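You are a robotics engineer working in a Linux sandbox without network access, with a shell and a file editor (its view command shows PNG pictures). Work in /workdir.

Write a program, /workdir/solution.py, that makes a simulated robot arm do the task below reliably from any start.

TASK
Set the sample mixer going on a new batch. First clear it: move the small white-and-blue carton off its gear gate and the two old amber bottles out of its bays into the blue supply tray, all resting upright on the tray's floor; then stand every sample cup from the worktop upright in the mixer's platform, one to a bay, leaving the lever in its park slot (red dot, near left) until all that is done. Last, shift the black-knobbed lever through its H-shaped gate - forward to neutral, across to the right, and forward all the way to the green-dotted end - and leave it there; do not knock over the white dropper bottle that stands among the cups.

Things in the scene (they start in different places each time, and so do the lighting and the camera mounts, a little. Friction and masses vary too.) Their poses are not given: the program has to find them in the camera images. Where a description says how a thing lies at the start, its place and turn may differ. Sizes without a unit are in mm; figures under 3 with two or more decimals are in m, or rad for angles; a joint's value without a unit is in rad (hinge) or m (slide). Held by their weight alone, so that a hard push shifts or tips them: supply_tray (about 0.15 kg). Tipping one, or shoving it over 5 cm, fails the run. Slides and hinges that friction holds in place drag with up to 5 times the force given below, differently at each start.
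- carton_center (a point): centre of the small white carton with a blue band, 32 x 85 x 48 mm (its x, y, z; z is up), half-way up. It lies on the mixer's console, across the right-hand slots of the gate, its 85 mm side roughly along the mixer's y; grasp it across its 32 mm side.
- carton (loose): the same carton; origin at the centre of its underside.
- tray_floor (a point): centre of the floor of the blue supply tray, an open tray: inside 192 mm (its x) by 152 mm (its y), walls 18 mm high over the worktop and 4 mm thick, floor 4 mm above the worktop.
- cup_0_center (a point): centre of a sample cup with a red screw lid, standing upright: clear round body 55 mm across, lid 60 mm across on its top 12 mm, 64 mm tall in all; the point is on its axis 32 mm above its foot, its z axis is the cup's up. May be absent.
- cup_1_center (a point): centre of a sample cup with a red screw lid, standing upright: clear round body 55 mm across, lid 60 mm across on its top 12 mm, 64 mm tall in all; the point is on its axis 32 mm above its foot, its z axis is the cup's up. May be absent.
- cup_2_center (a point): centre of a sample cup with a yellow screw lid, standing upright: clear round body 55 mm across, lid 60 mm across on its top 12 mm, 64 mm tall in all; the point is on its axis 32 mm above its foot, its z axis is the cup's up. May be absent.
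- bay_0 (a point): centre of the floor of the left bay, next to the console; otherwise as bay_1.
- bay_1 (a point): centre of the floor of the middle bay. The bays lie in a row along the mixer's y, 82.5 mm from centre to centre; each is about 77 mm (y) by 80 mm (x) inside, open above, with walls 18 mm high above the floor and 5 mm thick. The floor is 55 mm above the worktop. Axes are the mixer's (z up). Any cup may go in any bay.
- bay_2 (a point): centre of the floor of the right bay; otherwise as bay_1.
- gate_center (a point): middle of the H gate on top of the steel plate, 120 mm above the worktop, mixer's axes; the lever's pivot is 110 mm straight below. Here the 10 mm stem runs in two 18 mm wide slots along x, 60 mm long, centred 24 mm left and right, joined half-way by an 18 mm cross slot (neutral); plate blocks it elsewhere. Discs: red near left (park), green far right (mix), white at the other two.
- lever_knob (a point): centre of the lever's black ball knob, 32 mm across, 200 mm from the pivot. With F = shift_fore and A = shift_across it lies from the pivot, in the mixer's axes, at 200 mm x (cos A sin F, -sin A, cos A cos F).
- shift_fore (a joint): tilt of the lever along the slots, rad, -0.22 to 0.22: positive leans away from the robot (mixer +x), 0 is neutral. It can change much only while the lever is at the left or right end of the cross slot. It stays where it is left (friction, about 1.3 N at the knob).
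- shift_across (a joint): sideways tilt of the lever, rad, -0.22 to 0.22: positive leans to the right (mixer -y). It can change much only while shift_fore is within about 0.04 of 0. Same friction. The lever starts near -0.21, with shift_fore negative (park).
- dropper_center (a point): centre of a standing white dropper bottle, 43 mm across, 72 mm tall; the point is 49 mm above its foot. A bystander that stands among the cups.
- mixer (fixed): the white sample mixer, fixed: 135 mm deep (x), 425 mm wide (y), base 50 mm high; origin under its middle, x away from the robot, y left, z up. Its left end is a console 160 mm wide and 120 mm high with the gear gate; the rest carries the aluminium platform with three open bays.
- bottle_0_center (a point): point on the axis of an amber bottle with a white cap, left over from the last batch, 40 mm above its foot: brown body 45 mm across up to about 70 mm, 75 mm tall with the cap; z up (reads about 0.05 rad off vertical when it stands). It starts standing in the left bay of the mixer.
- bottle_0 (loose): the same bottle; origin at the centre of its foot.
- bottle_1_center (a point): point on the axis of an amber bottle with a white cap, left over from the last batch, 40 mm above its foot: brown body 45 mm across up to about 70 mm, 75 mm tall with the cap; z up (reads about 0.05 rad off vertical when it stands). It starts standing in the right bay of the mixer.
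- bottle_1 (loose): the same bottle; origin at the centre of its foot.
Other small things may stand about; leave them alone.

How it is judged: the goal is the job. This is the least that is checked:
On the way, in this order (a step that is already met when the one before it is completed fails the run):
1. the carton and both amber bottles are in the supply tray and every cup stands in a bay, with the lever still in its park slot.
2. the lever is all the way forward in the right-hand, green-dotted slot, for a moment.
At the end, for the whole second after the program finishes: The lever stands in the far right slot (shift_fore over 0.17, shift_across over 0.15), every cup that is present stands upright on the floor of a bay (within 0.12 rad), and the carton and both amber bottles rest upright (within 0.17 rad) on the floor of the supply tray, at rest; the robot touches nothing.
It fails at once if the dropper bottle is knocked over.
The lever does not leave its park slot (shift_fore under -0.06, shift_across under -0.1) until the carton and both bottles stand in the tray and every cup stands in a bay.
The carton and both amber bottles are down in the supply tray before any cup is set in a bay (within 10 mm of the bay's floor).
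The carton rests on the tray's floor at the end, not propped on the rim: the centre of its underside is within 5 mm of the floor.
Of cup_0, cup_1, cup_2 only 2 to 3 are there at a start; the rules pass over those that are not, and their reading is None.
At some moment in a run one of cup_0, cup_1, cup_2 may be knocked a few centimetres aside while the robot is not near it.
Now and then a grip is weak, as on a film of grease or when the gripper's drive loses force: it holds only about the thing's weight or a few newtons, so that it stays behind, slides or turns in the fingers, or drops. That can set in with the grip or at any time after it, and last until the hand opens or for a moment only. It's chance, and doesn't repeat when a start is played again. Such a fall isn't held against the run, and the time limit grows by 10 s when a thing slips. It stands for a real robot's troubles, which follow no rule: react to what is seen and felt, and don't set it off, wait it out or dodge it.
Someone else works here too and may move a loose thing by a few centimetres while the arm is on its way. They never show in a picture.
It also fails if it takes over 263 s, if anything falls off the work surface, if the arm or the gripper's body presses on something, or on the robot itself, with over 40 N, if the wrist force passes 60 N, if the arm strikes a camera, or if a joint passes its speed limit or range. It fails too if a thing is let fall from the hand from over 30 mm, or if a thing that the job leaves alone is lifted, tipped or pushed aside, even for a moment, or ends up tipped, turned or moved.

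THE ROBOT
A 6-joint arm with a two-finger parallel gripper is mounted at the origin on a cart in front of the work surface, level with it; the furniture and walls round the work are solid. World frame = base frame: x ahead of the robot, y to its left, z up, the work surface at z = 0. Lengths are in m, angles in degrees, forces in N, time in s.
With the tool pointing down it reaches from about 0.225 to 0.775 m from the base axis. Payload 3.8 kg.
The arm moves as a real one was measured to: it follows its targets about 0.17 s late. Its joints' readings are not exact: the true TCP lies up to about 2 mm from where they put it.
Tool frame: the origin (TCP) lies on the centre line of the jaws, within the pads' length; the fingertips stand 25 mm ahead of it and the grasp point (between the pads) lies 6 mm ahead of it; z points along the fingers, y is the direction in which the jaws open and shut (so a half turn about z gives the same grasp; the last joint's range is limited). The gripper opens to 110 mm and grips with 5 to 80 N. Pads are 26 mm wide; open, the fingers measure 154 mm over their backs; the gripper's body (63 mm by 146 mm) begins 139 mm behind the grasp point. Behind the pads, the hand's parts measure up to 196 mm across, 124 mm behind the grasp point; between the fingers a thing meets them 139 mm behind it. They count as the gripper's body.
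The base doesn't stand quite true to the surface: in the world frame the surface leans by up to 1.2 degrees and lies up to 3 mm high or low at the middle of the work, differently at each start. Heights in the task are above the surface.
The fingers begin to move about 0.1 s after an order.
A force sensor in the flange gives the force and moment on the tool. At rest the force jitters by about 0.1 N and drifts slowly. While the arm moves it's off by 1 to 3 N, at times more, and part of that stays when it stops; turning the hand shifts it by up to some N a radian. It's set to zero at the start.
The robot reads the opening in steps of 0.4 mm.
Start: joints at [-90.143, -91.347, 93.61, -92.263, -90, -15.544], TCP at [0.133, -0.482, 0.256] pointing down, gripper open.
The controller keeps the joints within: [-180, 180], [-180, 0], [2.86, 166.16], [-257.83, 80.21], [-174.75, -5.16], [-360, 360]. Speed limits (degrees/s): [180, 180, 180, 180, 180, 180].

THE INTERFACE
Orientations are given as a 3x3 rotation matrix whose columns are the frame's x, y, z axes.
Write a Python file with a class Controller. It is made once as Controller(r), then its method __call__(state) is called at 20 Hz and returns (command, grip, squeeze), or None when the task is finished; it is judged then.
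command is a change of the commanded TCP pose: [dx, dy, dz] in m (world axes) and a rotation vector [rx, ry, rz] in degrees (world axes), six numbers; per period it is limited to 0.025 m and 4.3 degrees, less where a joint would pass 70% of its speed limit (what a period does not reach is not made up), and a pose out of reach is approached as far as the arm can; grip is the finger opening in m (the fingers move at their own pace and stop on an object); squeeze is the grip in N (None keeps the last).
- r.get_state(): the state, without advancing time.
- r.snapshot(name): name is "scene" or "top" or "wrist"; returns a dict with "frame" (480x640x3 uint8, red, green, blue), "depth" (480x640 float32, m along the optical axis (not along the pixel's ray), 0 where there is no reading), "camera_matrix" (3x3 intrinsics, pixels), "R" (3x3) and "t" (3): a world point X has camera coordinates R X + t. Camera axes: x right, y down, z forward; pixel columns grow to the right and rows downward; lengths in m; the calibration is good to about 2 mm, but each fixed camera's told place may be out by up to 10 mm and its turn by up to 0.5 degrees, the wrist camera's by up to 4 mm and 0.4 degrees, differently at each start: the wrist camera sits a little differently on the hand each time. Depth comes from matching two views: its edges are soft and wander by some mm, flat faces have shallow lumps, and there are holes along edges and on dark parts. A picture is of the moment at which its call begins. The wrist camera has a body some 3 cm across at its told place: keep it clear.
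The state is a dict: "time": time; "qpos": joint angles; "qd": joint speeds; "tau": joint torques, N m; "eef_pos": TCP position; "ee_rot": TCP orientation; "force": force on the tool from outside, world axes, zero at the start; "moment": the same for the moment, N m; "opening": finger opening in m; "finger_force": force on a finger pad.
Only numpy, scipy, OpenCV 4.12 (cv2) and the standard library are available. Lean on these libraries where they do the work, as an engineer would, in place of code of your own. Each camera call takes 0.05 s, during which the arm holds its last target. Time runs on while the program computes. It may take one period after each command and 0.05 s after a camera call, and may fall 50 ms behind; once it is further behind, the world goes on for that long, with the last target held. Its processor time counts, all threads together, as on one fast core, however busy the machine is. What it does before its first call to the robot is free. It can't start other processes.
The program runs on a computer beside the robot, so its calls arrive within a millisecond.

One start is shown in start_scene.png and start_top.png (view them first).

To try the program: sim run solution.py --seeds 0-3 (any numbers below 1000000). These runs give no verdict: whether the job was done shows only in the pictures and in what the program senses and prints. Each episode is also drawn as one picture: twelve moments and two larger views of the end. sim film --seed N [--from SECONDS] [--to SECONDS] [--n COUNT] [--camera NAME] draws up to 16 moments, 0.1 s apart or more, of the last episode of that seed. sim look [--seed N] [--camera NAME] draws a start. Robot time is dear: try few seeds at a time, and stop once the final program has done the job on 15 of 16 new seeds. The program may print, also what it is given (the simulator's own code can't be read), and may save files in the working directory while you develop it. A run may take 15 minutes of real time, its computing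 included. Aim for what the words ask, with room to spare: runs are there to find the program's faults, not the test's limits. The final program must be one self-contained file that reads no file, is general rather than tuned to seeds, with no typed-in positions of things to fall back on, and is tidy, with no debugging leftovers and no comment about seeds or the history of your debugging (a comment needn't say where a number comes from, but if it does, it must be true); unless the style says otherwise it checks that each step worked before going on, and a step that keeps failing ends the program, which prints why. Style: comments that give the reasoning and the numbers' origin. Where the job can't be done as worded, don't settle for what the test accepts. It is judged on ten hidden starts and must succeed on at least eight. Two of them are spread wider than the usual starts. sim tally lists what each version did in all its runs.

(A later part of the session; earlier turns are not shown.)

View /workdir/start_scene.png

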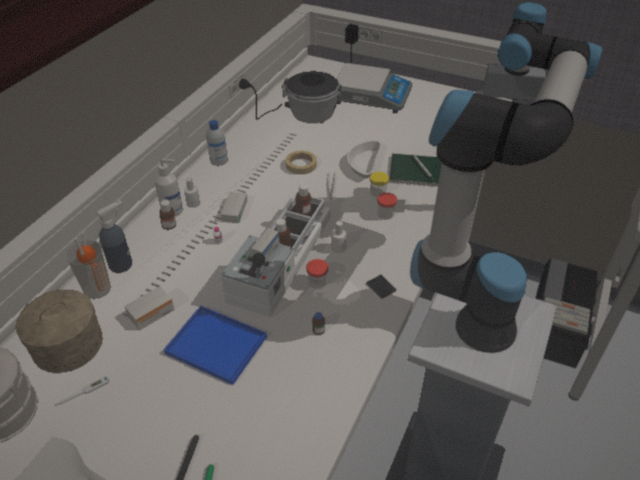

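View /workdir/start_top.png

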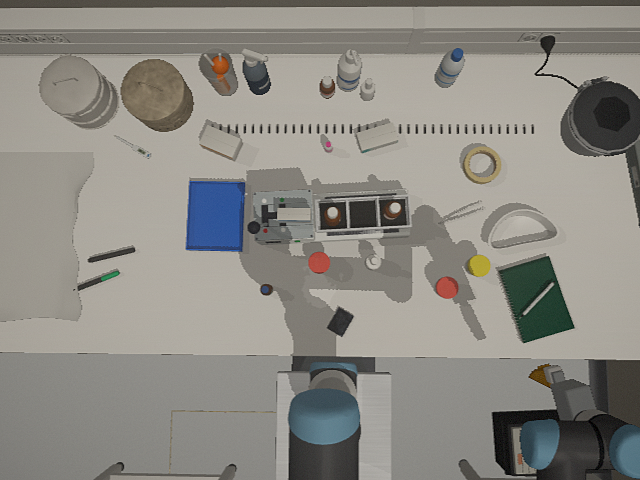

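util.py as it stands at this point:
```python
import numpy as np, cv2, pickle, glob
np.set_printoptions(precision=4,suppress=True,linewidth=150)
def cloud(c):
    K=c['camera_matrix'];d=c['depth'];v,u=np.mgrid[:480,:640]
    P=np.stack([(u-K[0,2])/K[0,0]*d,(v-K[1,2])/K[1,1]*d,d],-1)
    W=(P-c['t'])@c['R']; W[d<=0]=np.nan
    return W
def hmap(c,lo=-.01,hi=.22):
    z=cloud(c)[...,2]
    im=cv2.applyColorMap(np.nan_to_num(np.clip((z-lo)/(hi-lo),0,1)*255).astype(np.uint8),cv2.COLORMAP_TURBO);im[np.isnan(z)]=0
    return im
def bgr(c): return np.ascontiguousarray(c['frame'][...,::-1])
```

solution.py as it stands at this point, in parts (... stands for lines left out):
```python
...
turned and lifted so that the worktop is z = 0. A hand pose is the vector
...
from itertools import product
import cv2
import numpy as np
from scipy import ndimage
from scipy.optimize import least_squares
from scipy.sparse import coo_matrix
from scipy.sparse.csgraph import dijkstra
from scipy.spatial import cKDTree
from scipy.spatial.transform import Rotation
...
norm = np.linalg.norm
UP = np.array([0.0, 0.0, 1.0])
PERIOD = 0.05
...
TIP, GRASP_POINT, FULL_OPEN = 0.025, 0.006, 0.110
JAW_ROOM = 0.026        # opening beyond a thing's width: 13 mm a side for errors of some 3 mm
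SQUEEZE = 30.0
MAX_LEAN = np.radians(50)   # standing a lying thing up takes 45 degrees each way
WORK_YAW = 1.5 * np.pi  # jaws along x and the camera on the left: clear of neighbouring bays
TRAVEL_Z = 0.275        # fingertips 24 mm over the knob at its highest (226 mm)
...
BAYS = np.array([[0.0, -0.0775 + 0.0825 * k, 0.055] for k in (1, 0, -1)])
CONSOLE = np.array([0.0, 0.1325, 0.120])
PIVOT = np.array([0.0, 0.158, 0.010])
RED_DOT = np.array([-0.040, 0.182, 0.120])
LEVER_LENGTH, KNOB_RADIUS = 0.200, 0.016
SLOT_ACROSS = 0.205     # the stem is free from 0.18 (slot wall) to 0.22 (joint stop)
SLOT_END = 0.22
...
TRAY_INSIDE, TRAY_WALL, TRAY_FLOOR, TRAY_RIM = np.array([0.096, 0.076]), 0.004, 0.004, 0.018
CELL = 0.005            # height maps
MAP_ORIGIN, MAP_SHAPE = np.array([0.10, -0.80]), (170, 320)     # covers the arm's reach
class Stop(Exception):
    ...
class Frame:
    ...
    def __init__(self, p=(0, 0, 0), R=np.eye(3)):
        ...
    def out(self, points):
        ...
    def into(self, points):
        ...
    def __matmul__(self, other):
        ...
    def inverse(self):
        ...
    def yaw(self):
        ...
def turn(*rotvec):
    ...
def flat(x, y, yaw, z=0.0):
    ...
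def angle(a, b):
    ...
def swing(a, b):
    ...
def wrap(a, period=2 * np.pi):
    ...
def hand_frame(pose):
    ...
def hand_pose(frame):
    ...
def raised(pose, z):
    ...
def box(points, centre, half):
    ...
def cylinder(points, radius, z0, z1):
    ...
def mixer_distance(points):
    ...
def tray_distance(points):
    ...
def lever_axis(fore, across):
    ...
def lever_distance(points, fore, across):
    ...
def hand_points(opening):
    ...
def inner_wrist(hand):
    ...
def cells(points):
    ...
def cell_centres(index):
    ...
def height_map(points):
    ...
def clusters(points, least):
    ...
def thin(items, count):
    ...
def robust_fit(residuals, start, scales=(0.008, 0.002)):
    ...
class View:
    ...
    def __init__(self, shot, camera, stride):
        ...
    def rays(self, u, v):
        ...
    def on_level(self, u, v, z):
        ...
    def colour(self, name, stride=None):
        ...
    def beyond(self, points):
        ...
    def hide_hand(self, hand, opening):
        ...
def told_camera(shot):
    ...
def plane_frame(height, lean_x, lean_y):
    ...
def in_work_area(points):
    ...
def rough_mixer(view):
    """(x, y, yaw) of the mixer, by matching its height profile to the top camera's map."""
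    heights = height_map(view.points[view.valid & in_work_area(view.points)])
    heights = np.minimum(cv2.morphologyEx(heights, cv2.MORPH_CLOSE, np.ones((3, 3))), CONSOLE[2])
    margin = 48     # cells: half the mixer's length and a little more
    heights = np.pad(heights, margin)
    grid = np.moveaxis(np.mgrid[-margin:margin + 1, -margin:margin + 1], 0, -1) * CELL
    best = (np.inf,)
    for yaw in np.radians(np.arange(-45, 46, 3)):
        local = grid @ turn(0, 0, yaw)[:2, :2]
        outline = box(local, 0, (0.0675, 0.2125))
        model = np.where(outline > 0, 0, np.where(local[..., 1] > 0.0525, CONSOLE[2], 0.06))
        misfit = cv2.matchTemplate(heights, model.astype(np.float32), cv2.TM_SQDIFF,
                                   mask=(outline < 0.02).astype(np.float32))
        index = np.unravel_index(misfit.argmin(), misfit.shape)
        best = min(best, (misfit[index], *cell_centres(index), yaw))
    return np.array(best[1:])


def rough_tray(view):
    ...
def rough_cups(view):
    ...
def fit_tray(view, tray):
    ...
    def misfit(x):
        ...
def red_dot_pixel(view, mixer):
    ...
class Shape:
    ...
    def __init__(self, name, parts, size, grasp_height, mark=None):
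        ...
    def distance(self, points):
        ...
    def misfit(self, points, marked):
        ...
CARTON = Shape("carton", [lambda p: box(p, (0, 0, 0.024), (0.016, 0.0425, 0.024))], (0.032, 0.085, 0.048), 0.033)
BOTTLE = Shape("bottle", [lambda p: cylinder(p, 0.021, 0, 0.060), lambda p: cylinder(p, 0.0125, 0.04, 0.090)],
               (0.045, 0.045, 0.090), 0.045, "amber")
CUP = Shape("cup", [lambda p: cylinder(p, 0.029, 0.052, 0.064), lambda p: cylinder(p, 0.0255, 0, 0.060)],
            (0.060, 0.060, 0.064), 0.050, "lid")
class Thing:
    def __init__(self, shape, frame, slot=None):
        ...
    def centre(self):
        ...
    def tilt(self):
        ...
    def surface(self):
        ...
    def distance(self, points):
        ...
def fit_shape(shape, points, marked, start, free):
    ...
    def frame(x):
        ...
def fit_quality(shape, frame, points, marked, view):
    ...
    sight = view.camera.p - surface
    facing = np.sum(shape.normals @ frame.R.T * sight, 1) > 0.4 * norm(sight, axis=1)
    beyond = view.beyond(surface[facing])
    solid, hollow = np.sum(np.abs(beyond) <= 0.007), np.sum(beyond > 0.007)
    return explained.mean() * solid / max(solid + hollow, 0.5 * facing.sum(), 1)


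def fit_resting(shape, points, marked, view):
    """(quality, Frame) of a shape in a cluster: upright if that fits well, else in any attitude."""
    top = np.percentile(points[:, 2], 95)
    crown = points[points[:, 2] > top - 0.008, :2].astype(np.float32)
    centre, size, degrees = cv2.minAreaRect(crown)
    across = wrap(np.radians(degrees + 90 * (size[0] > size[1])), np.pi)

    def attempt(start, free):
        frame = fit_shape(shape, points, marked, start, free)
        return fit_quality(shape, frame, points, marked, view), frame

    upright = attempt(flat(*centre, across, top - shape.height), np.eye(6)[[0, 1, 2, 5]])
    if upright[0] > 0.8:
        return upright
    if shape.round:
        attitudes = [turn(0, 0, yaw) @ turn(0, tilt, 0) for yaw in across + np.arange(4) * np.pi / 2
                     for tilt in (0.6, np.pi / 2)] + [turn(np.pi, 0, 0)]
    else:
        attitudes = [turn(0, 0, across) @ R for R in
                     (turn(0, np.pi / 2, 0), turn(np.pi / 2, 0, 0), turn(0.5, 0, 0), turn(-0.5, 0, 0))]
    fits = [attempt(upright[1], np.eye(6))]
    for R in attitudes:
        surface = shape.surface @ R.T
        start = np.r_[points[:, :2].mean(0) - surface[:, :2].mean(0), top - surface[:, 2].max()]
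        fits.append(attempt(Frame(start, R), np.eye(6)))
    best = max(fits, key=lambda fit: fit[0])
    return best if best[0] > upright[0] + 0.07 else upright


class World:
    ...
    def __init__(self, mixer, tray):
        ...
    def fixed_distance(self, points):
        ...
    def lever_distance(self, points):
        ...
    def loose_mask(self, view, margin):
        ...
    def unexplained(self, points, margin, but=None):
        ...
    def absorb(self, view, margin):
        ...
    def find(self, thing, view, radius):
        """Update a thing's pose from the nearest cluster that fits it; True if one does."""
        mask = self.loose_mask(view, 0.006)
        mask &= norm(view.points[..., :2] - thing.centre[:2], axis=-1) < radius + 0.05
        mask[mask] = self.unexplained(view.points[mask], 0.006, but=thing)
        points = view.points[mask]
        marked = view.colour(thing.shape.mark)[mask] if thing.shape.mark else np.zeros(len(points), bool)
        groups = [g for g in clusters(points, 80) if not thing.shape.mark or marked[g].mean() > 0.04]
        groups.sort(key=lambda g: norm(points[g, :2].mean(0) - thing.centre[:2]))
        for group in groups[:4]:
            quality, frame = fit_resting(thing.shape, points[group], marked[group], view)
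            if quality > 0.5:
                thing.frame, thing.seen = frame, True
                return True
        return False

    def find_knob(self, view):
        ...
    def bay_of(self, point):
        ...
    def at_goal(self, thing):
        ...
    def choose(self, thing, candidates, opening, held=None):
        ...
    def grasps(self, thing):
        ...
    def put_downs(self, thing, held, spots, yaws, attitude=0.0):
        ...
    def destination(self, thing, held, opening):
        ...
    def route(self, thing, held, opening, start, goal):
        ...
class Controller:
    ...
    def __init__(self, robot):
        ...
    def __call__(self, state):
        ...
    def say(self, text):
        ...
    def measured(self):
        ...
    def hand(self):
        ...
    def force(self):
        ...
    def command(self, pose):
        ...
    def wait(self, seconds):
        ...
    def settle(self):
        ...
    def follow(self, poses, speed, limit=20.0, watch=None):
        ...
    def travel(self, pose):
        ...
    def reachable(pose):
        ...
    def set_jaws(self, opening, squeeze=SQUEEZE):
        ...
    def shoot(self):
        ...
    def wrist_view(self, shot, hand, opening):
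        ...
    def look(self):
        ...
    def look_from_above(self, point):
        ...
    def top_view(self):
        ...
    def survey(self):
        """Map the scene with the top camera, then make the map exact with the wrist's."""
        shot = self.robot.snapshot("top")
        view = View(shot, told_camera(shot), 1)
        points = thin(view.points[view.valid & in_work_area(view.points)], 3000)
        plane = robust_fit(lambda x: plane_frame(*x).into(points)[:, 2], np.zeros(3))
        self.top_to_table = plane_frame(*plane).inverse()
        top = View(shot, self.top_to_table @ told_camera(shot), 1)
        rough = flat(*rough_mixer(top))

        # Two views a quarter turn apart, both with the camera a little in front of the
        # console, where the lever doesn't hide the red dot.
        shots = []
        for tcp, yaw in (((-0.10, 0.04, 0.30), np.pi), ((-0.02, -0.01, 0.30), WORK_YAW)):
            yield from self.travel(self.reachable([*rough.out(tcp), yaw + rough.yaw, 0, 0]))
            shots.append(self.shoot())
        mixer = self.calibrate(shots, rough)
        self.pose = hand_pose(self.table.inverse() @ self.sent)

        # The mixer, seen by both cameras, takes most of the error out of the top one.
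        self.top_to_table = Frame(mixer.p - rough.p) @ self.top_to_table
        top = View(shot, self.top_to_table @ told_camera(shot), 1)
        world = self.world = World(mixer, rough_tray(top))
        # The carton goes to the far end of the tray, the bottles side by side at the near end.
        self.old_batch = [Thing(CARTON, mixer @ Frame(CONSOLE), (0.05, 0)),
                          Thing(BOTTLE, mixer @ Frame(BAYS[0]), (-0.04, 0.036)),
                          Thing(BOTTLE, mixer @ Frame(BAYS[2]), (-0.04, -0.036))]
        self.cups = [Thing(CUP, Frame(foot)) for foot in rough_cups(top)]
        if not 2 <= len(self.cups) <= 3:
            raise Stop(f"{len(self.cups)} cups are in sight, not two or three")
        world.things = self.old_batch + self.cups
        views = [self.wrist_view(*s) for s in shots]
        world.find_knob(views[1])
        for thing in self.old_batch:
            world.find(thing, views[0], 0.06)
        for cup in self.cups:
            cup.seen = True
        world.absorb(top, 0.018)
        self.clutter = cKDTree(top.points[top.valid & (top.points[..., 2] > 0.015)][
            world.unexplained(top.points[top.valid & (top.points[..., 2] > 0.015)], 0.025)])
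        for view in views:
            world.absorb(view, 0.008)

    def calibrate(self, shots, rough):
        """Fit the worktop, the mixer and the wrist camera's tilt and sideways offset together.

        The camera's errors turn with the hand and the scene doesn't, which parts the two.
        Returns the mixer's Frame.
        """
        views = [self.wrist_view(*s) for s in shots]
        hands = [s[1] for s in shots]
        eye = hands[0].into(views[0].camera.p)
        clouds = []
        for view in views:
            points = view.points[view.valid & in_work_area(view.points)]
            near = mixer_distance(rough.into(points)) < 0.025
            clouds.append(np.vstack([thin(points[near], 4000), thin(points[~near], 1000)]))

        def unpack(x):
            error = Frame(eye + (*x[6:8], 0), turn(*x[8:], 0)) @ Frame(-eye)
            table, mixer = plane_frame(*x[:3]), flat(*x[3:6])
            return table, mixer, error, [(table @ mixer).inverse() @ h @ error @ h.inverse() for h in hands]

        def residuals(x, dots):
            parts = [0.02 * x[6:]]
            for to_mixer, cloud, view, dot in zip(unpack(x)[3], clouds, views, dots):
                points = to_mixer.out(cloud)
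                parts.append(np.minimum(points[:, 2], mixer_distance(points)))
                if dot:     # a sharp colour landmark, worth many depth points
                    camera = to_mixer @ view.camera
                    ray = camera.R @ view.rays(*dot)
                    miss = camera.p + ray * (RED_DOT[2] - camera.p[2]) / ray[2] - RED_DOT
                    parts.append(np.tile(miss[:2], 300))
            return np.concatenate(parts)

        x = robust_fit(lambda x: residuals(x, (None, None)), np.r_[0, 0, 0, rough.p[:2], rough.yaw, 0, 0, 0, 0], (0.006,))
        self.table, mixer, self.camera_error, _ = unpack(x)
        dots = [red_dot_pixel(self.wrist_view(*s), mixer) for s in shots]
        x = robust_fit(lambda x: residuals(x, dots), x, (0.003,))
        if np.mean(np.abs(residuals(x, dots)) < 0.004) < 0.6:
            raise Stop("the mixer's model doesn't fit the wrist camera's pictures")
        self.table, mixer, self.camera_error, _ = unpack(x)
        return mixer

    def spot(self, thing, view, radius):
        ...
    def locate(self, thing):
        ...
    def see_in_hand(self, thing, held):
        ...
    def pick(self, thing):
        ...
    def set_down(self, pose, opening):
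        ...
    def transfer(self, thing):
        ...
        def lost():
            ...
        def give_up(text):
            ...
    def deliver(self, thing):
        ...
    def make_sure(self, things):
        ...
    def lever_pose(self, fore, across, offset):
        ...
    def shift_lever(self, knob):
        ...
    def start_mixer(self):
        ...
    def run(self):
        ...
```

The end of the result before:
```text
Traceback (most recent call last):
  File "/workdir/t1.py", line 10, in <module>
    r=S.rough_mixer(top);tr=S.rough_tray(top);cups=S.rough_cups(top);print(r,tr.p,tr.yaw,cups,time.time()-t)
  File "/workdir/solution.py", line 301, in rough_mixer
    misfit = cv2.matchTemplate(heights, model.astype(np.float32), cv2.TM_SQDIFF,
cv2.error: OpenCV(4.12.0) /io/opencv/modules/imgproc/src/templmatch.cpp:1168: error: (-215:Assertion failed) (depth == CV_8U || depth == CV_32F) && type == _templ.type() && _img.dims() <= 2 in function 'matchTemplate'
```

```bash
cd /workdir; sed -i 's/heights = np.pad(heights, margin)/heights = np.pad(heights, margin).astype(np.float32)/' solution.py; OMP_NUM_THREADS=1 python3 t1.py
```

```text
[ 0.5675 -0.0025 -0.1047] [0.4356 0.3607 0.    ] -0.04104810082971788 [array([ 0.3723, -0.206 ,  0.    ]), array([ 0.4167, -0.0997,  0.    ]), array([0.4544, 0.1514, 0.    ])] 0.2537574768066406
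[ 0.5651 -0.009   0.    ] -0.06151224170959168 [0.     0.     0.0045] [ 0.0003 -0.0104  0.9999] [-0.0033  0.0023  0.1001] [True, False] 0.5709133148193359
[ 0.5671 -0.0137  0.    ] -0.06239087328475019 [0.     0.     0.0039] [-0.0007 -0.0103  0.9999] [-0.0022 -0.0024  0.1002] [True, True] 0.6775078773498535
[ 0.5667 -0.0073  0.    ] -0.06131781222862782 [0.     0.     0.0045] [ 0.0003 -0.0103  0.9999] [-0.0049  0.0007  0.1001] [True, False] 0.6322808265686035
[ 0.5668 -0.01    0.    ] -0.0603323834198839 [0.     0.     0.0039] [-0.0007 -0.0102  0.9999] [-0.0023 -0.0019  0.1002] [True, True] 0.7288048267364502
carton
  q 1.00[0.0211 0.1122 0.1248] 1.55 -0.053 0.08
  q 0.96[0.0213 0.1069 0.1201] 0.0 -0.014 0.02
  q 0.98[0.0239 0.1046 0.12  ] 0.0 0.006 0.02
  q 0.96[0.0269 0.1085 0.1201] 0.0 -0.02 0.02
  q 0.99[0.0286 0.1088 0.12  ] 0.0 -0.0 0.02
bottle
  q 0.86[-0.0031  0.0023  0.0567] 0.0 -0.698 0.02
  q 0.78[-0.0017  0.0018  0.057 ] 0.0 0.768 0.21
  q 0.92[0.0016 0.0031 0.0567] 0.0 1.546 0.02
  q 0.81[0.001  0.0041 0.0566] 0.0 0.008 0.02
  q 0.94[0.0032 0.0056 0.0564] 0.0 -0.003 0.02
bottle
  q 0.74[ 0.0022 -0.1695  0.057 ] 0.0 -1.484 0.19
  q 0.93[ 0.0052 -0.1687  0.0562] 0.0 1.259 0.02
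  q 0.96[ 0.0074 -0.1671  0.0559] 0.0 -0.674 0.02
  q 0.58[ 0.0099 -0.1486  0.0564] 1.45 -0.133 0.15
cup
  q 0.97[-0.1829 -0.2164  0.    ] 0.0 1.151 0.02
cup
  q 0.92[-0.145  -0.1032  0.    ] 0.0 1.014 0.02
  q 0.97[-0.1432 -0.1041  0.    ] 0.0 0.322 0.02
  q 0.69[-0.1389 -0.1021 -0.0001] 0.0 -1.061 0.17
cup
  q 1.00[-0.1299  0.1484  0.0001] 0.0 0.033 0.02
  q 0.80[-0.1279  0.1471  0.0002] 0.0 0.468 0.18
  q 0.99[-0.1248  0.1474  0.0003] 0.0 0.193 0.02
  q 0.97[-0.1257  0.1527  0.0006] 0.0 1.123 0.02
  q 0.97[-0.1226  0.1497  0.0004] 0.0 1.465 0.02
None None
(array([-0.0393,  0.1999,  0.202 ]), array([-0.2021, -0.2107])) (array([0.4247, 0.3453, 0.    ]), np.float64(0.0007187379574036929))
(array([-0.0373,  0.1995,  0.2021]), array([-0.192, -0.209])) (array([0.4282, 0.3545, 0.    ]), np.float64(-0.023527905466297926))
None None
(array([-0.0346,  0.2014,  0.2022]), array([-0.1783, -0.2186])) (array([0.4284, 0.3551, 0.    ]), np.float64(-0.013423425592134665))
(array([-0.0313,  0.203 ,  0.2019]), array([-0.1617, -0.2275])) (array([0.4309, 0.359 , 0.    ]), np.float64(-0.015620638352026893))
None (array([0.4308, 0.3589, 0.    ]), np.float64(-0.016825727059660414))
[0.6575 0.0775 0.0524] [0.4572 0.4739 0.    ] -0.0931473880768845 [array([ 0.4348, -0.3757,  0.    ]), array([ 0.4812, -0.1323,  0.    ])] 0.23631882667541504
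[0.6699 0.066  0.    ] 0.09887981406517309 [0.     0.     0.0124] [0.0165 0.0031 0.9999] [-0.0017 -0.0018  0.1001] [True, False] 0.5806224346160889
[0.6733 0.0609 0.    ] 0.0809253803835011 [0.     0.     0.0116] [0.0156 0.0025 0.9999] [-0.0014 -0.0049  0.1003] [True, False] 0.5900840759277344
[0.6709 0.0664 0.    ] 0.08904715678836699 [0.     0.     0.0124] [0.0165 0.0031 0.9999] [-0.0019 -0.0021  0.1001] [True, False] 0.6157748699188232
[0.6744 0.063  0.    ] 0.08657379607263403 [0.     0.     0.0117] [0.0156 0.0025 0.9999] [-0.0034 -0.0062  0.1003] [True, False] 0.6353480815887451
carton
  q 1.00[-0.0003  0.1028  0.1194] 0.0 0.057 0.02
  q 0.97[0.0015 0.104  0.1194] 0.0 0.037 0.02
  q 0.96[0.0041 0.1013 0.1194] 0.0 0.096 0.02
  q 0.99[0.0046 0.1053 0.1195] 0.0 0.07 0.02
  q 0.96[0.0074 0.1073 0.1193] 0.0 0.111 0.02
bottle
  q 0.92[-0.0056  0.0006  0.0564] 0.0 -0.885 0.02
  q 0.81[-0.0024 -0.0007  0.0565] 0.0 0.775 0.02
  q 0.88[-0.0009  0.0023  0.0563] 0.0 -1.497 0.02
  q 0.90[-0.0015  0.0061  0.0564] 0.0 -0.656 0.02
  q 0.89[0.0012 0.0065 0.0561] 0.0 -1.145 0.02
bottle
  q 0.93[-0.0034 -0.168   0.0565] 0.0 0.018 0.02
  q 0.95[-0.0003 -0.1673  0.0564] 0.0 0.999 0.02
  q 0.92[ 0.0017 -0.1631  0.0558] 0.0 0.279 0.02
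  q 0.70[ 0.002  -0.2003  0.0603] 1.58 3.129 0.15
cup
  q 0.99[-0.2639 -0.4371 -0.    ] 0.0 -1.373 0.02
cup
  q 0.92[-0.2    -0.1997  0.    ] 0.0 0.022 0.02
  q 0.91[-0.1952 -0.2003 -0.0002] 0.0 -0.419 0.02
None None
(array([-0.0439,  0.1987,  0.2001]), array([-0.2267, -0.2059])) (array([0.4636, 0.4427, 0.    ]), np.float64(-0.07425106336359104))
(array([-0.042 ,  0.1995,  0.2004]), array([-0.2173, -0.2098])) (array([0.4667, 0.4526, 0.    ]), np.float64(-0.08265289032346473))
None None
(array([-0.0401,  0.2036,  0.2003]), array([-0.2077, -0.2302])) (array([0.465 , 0.4569, 0.    ]), np.float64(-0.07619602369337695))
(array([-0.0368,  0.2059,  0.2003]), array([-0.1913, -0.2424])) (array([0.4674, 0.4614, 0.    ]), np.float64(-0.07959728723965753))
None (array([0.4675, 0.4613, 0.    ]), np.float64(-0.0799395497045262))
```

```bash
cd /workdir; cat > t2.py <<'E'
from util import *
import solution as S, itertools
from scipy.optimize import least_squares
for f in sorted(glob.glob('data/p1*')):
    d=pickle.load(open(f,'rb'));w=d['w'][:6]
    sift=cv2.SIFT_create(contrastThreshold=.015);F=[]
    for c in w:
        k,de=sift.detectAndCompute(cv2.cvtColor(c['frame'],cv2.COLOR_RGB2GRAY),None)
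        uv=np.array([p.pt for p in k]);sz=np.array([p.size for p in k]);i=np.rint(uv).astype(int)
        D=c['depth'];z=cv2.medianBlur(D,5)[i[:,1],i[:,0]];rg=(cv2.dilate(D,np.ones((5,5)))-cv2.erode(D,np.ones((5,5))))[i[:,1],i[:,0]]
        ok=(z>.26)&(rg<.008)&(sz<20);F.append((uv[ok]-.25,z[ok],de[ok],cloud(c)[i[ok,1],i[ok,0]]))
    M=[]
    for a,b in itertools.combinations(range(6),2):
        for m in cv2.BFMatcher(crossCheck=True).match(F[a][2],F[b][2]):
            if np.linalg.norm(F[a][3][m.queryIdx]-F[b][3][m.trainIdx])<.016 and m.distance<200:M.append((a,b,m.queryIdx,m.trainIdx))
    print(len(M),np.unique(np.array(M)[:,:2],axis=0,return_counts=True)[1])
    K=w[0]['camera_matrix'];cams=[S.told_camera(c) for c in w]
    def res(x):
        P=[]
        for i in range(6):
            uv,z=F[i][:2];n=(uv-K[:2,2])/K[0,0];n=n*(1+x[6]+x[7]*(n**2).sum(1,keepdims=True))
            P.append((cams[i]@S.Frame(x[:3],S.turn(*x[3:6]))).out(np.c_[n,np.ones(len(n))]*z[:,None]))
        return np.array([P[a][i]-P[b][j] for a,b,i,j in M])
    for free in([],[0,1,3,4],[0,1,3,4,5],[0,1,3,4,5,6],[0,1,3,4,5,6,7]):
        E=np.eye(8)[free];x=np.zeros(len(free))
        if free:x=least_squares(lambda x:res(x@E).ravel()*1000,x,loss='cauchy').x
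        print(x@E,np.median(abs(res(x@E)),0)*1000)
E
python3 t2.py
```

```text
38 [4 1 5 1 5 9 3 1 1 4 4]
[0. 0. 0. 0. 0. 0. 0. 0.] [2.4983 3.0139 0.8112]
[-0.0018 -0.0021  0.      0.0025  0.0058  0.      0.      0.    ] [2.267  0.9188 0.3774]
[-0.0009 -0.0021  0.      0.0011  0.0014  0.0183  0.      0.    ] [0.2379 0.4402 0.3582]
[-0.0009 -0.002   0.      0.0012  0.0016  0.0183  0.0011  0.    ] [0.283  0.4066 0.3508]
[-0.0009 -0.002   0.      0.0013  0.0015  0.0182  0.0004  0.0023] [0.2365 0.4225 0.3512]
29 [2 2 4 6 4 5 3 3]
[0. 0. 0. 0. 0. 0. 0. 0.] [2.5114 5.6439 0.5233]
[ 0.0049 -0.0002  0.      0.0057 -0.0035  0.      0.      0.    ] [1.8743 0.74   0.7508]
[ 0.0043 -0.0014  0.      0.0017 -0.0035  0.0152  0.      0.    ] [0.3654 0.9219 0.5342]
[ 0.0041 -0.001   0.      0.0021 -0.003   0.015   0.0036  0.    ] [0.4654 0.7111 0.4658]
[ 0.0041 -0.0008  0.      0.0026 -0.0036  0.0164  0.0008  0.0149] [0.2977 0.661  0.4016]
```

```bash
cd /workdir; python3 - <<'E'
s=open('solution.py').read()
def rep(a,b):
    global s
    assert s.count(a)==1,a
    s=s.replace(a,b)
rep('''        # Two views a quarter turn apart, both with the camera a little in front of the
        # console, where the lever doesn't hide the red dot.
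''','''        # Two views far apart and a third a quarter turn round, all with the camera a little
        # on the near side of the gate, where neither lever nor carton hides the red dot.
''')
rep("(((-0.10, 0.04, 0.30), np.pi), ((-0.02, -0.01, 0.30), WORK_YAW))","(((-0.12, -0.09, 0.30), np.pi), ((-0.12, 0.09, 0.30), np.pi), ((-0.02, -0.01, 0.30), WORK_YAW))")
rep("the wrist camera's tilt and sideways offset together","the wrist camera's turn and sideways offset together")
rep("The camera's errors turn with the hand","The camera's errors move with the hand")
rep("turn(*x[8:], 0))","turn(*x[8:]))")
rep("residuals(x, (None, None)), np.r_[0, 0, 0, rough.p[:2], rough.yaw, 0, 0, 0, 0]","residuals(x, [None] * len(shots)), np.r_[0, 0, 0, rough.p[:2], rough.yaw, np.zeros(5)]")
rep("world.find_knob(views[1])","world.find_knob(views[-1])")
rep("world.find(thing, views[0], 0.06)","world.find(thing, views[1], 0.06)")
rep("def fit_resting(shape, points, marked, view):","def fit_resting(shape, points, marked, view, surroundings):")
rep('''        return fit_quality(shape, frame, points, marked, view), frame
''','''        sunk = -surroundings(frame.out(shape.surface)).min()     # a real pose isn't inside anything
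        return fit_quality(shape, frame, points, marked, view) * np.interp(sunk, (0.004, 0.012), (1, 0.3)), frame
''')
rep("fit_resting(thing.shape, points[group], marked[group], view)","fit_resting(thing.shape, points[group], marked[group], view, self.fixed_distance)")
open('solution.py','w').write(s)
E
cat > devtail.py <<'E'

# ---- development wrapper
import pickle, time as _t, os
np.set_printoptions(precision=4,suppress=True,linewidth=160)
_Base=Controller
_fr=fit_resting
VERB=False
def fit_resting(shape,points,*a):
    q=_fr(shape,points,*a)
    if VERB or q[0]<.7 or q[1].R[2,2]<.999: print('    fit',shape.name,len(points),'q%.2f'%q[0],q[1].p,'tilt %.2f'%angle(q[1].R[:,2],UP))
    return q
_ch=World.choose
def _choose(s,*a,**k):
    r=_ch(s,*a,**k)
    if VERB or r[1]<.8: print('    choose',a[0].shape.name,len(a)>3,r)
    return r
World.choose=_choose
class _R:
    def __init__(s,r,c): s.r=r;s.c=c
    def get_state(s): return s.r.get_state()
    def snapshot(s,n):
        d=s.r.snapshot(n);s.c.shots.append(dict(d,name=n,st=s.c.state));return d
class Controller(_Base):
    def __init__(s,r):
        s.shots=[];s.log=[];s.ev=[];_Base.__init__(s,_R(r,s));s.id=int(_t.time()*1000)%10**8;s.id=f'{s.id}_{os.getpid()}'
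    def __call__(s,st):
        try: c=_Base.__call__(s,st)
        except Exception:
            s.dump();raise
        s.log.append((st['time'],*s.hand.p,*s.force,st['opening'],st['finger_force'],*s.pose,s.grip))
        if c is None: s.dump()
        return c
    def dump(s):
        w=getattr(s,'world',None);F=lambda f:(f.p,f.R)
        pickle.dump(dict(shots=s.shots,log=np.array(s.log),table=F(s.table),ce=F(s.camera_error),mixer=w and F(w.mixer),tray=w and F(w.tray)),open(f'/workdir/data/r_{s.id}.pkl','wb'));print('saved',s.id)
    def calibrate(s,shots,rough):
        m=_Base.calibrate(s,shots,rough)
        print('mixer',m.p,round(m.yaw,3),'cam',s.camera_error.out([0,0,.1]),cv2.Rodrigues(s.camera_error.R)[0].ravel(),[red_dot_pixel(s.wrist_view(*x),m) is not None for x in shots]);return m
    def see_in_hand(s,t,h):
        r=_Base.see_in_hand(s,t,h)
        if VERB or r is None or norm(r.p-h.p)>.003: s.say(f'  inhand {h.p} -> {r and r.p} {r and r.R[:,2]} op {s.state["opening"]:.4f} ff {s.state["finger_force"]:.1f}')
        return r
    def set_down(s,pose,o):
        r=yield from _Base.set_down(s,pose,o)
        if VERB or abs(s.hand.p[2]-pose[2])>.003:s.say(f'  set_down {r} dz {s.hand.p[2]-pose[2]:.4f}')
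        return r
    def deliver(s,t):
        yield from _Base.deliver(s,t)
        print('         at',(s.world.mixer.into(t.frame.p)-BAYS[s.world.bay_of(t.frame.p)] if t.shape is CUP else s.world.tray.into(t.frame.p)-(*t.slot,.004))*1000)
E
cat > go.sh <<'E'
#!/bin/bash
# go.sh seeds [extra file]
cat solution.py devtail.py $2 > dev.py; [ -n "$V" ] && echo VERB=True >> dev.py; sim run dev.py --seeds $1
E
chmod +x go.sh; time V=1 ./go.sh 0
```

```text
seed 0: ran (47.26 s, 3.11 s of it while the program computed)
  peaks (forces smoothed over 0.04 s; joint_speed as a share of its limit): {'wrist_N': 13.56, 'joint_speed': 0.39}
  printed:
    mixer [ 0.5659 -0.0107  0.    ] -0.077 cam [-0.0039 -0.0019  0.1001] [ 0.0056 -0.0023  0.016 ] [True, True, False]
        fit carton 1249 q0.97 [0.6008 0.0919 0.1201] tilt 0.00
        fit bottle 481 q0.84 [ 0.567  -0.0073  0.0568] tilt 0.00
        fit bottle 468 q0.96 [ 0.5602 -0.1802  0.0554] tilt 0.00
        fit carton 990 q0.98 [0.6024 0.095  0.1202] tilt 0.00
        choose carton False (array([ 0.6024,  0.0971,  0.1588,  4.6821, -0.3489,  0.0106]), np.float64(1.0857215645327476))
        fit carton 1593 q1.00 [0.6023 0.0973 0.1196] tilt 0.00
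     13.0 s    inhand [-0.0113  0.      0.0371] -> [-0.0109  0.      0.0372] [ 0.3432 -0.0001 -0.9393] op 0.0303 ff 30.0
     13.6 s    inhand [-0.0109  0.      0.0372] -> [-0.0108  0.      0.0372] [ 0.3393 -0.0001 -0.9407] op 0.0303 ff 30.0
        choose carton True (array([ 0.4825,  0.3571,  0.0426,  4.6813, -0.346 ,  0.0106]), np.float64(2.499999999999999))
     18.0 s    inhand [-0.0108  0.      0.0372] -> [-0.0109  0.      0.0371] [ 0.3406 -0.0001 -0.9402] op 0.0303 ff 30.0
        choose carton True (array([ 0.4809,  0.3667,  0.0426,  4.6823, -0.3474,  0.0104]), np.float64(2.499999999999999))
     20.9 s    set_down True dz -0.0003
        fit carton 516 q0.92 [0.485  0.363  0.0044] tilt 0.00
     23.3 s  carton in place
             at [3.5643 3.2813 0.4046]
        fit bottle 288 q0.87 [ 0.5685 -0.0059  0.0568] tilt 0.00
        choose bottle False (array([ 0.5692, -0.0039,  0.1075,  4.3737, -0.3292,  0.116 ]), np.float64(1.6315658748196313))
        fit bottle 972 q0.93 [ 0.5688 -0.0039  0.0561] tilt 0.00
     29.9 s    inhand [-0.0155  0.      0.0484] -> [-0.0158  0.      0.048 ] [ 0.3503 -0.0002 -0.9367] op 0.0424 ff 29.8
     30.5 s    inhand [-0.0158  0.      0.048 ] -> [-0.0155  0.      0.0484] [ 0.3397 -0.0002 -0.9405] op 0.0424 ff 29.8
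        choose bottle True (array([ 0.3926,  0.4005,  0.0548,  4.6822, -0.3464,  0.0102]), np.float64(2.500000000000001))
     37.5 s    inhand [-0.0155  0.      0.0484] -> [-0.0153  0.      0.0483] [ 0.3396 -0.0002 -0.9406] op 0.0424 ff 29.8
        choose bottle True (array([ 0.3719,  0.4067,  0.0546,  6.2503, -0.0112, -0.3463]), np.float64(1.220849118938184))
     40.4 s    inhand [-0.0153  0.      0.0483] -> [-0.0153  0.      0.0483] [ 0.3411 -0.0002 -0.94  ] op 0.0424 ff 29.8
        choose bottle True (array([ 0.3812,  0.3992,  0.0546,  4.6834, -0.348 ,  0.0099]), np.float64(2.4999999999999973))
     43.1 s    inhand [-0.0153  0.      0.0483] -> [-0.0154  0.      0.0482] [ 0.3409 -0.0002 -0.9401] op 0.0424 ff 29.8
        choose bottle True (array([ 0.3711,  0.4067,  0.0545,  6.247 , -0.0124, -0.3477]), np.float64(1.1455822980726347))
     45.9 s    inhand [-0.0154  0.      0.0482] -> [-0.0154  0.      0.0483] [ 0.34   -0.0002 -0.9404] op 0.0424 ff 29.8
    Stopped at 46 s: the bottle can't be set down
    saved 22133468_1282
seed 0 drawn, picture: /workdir/pics/film_4_0.png
1 run

real	0m52.722s
user	0m0.035s
sys	0m0.000s
```

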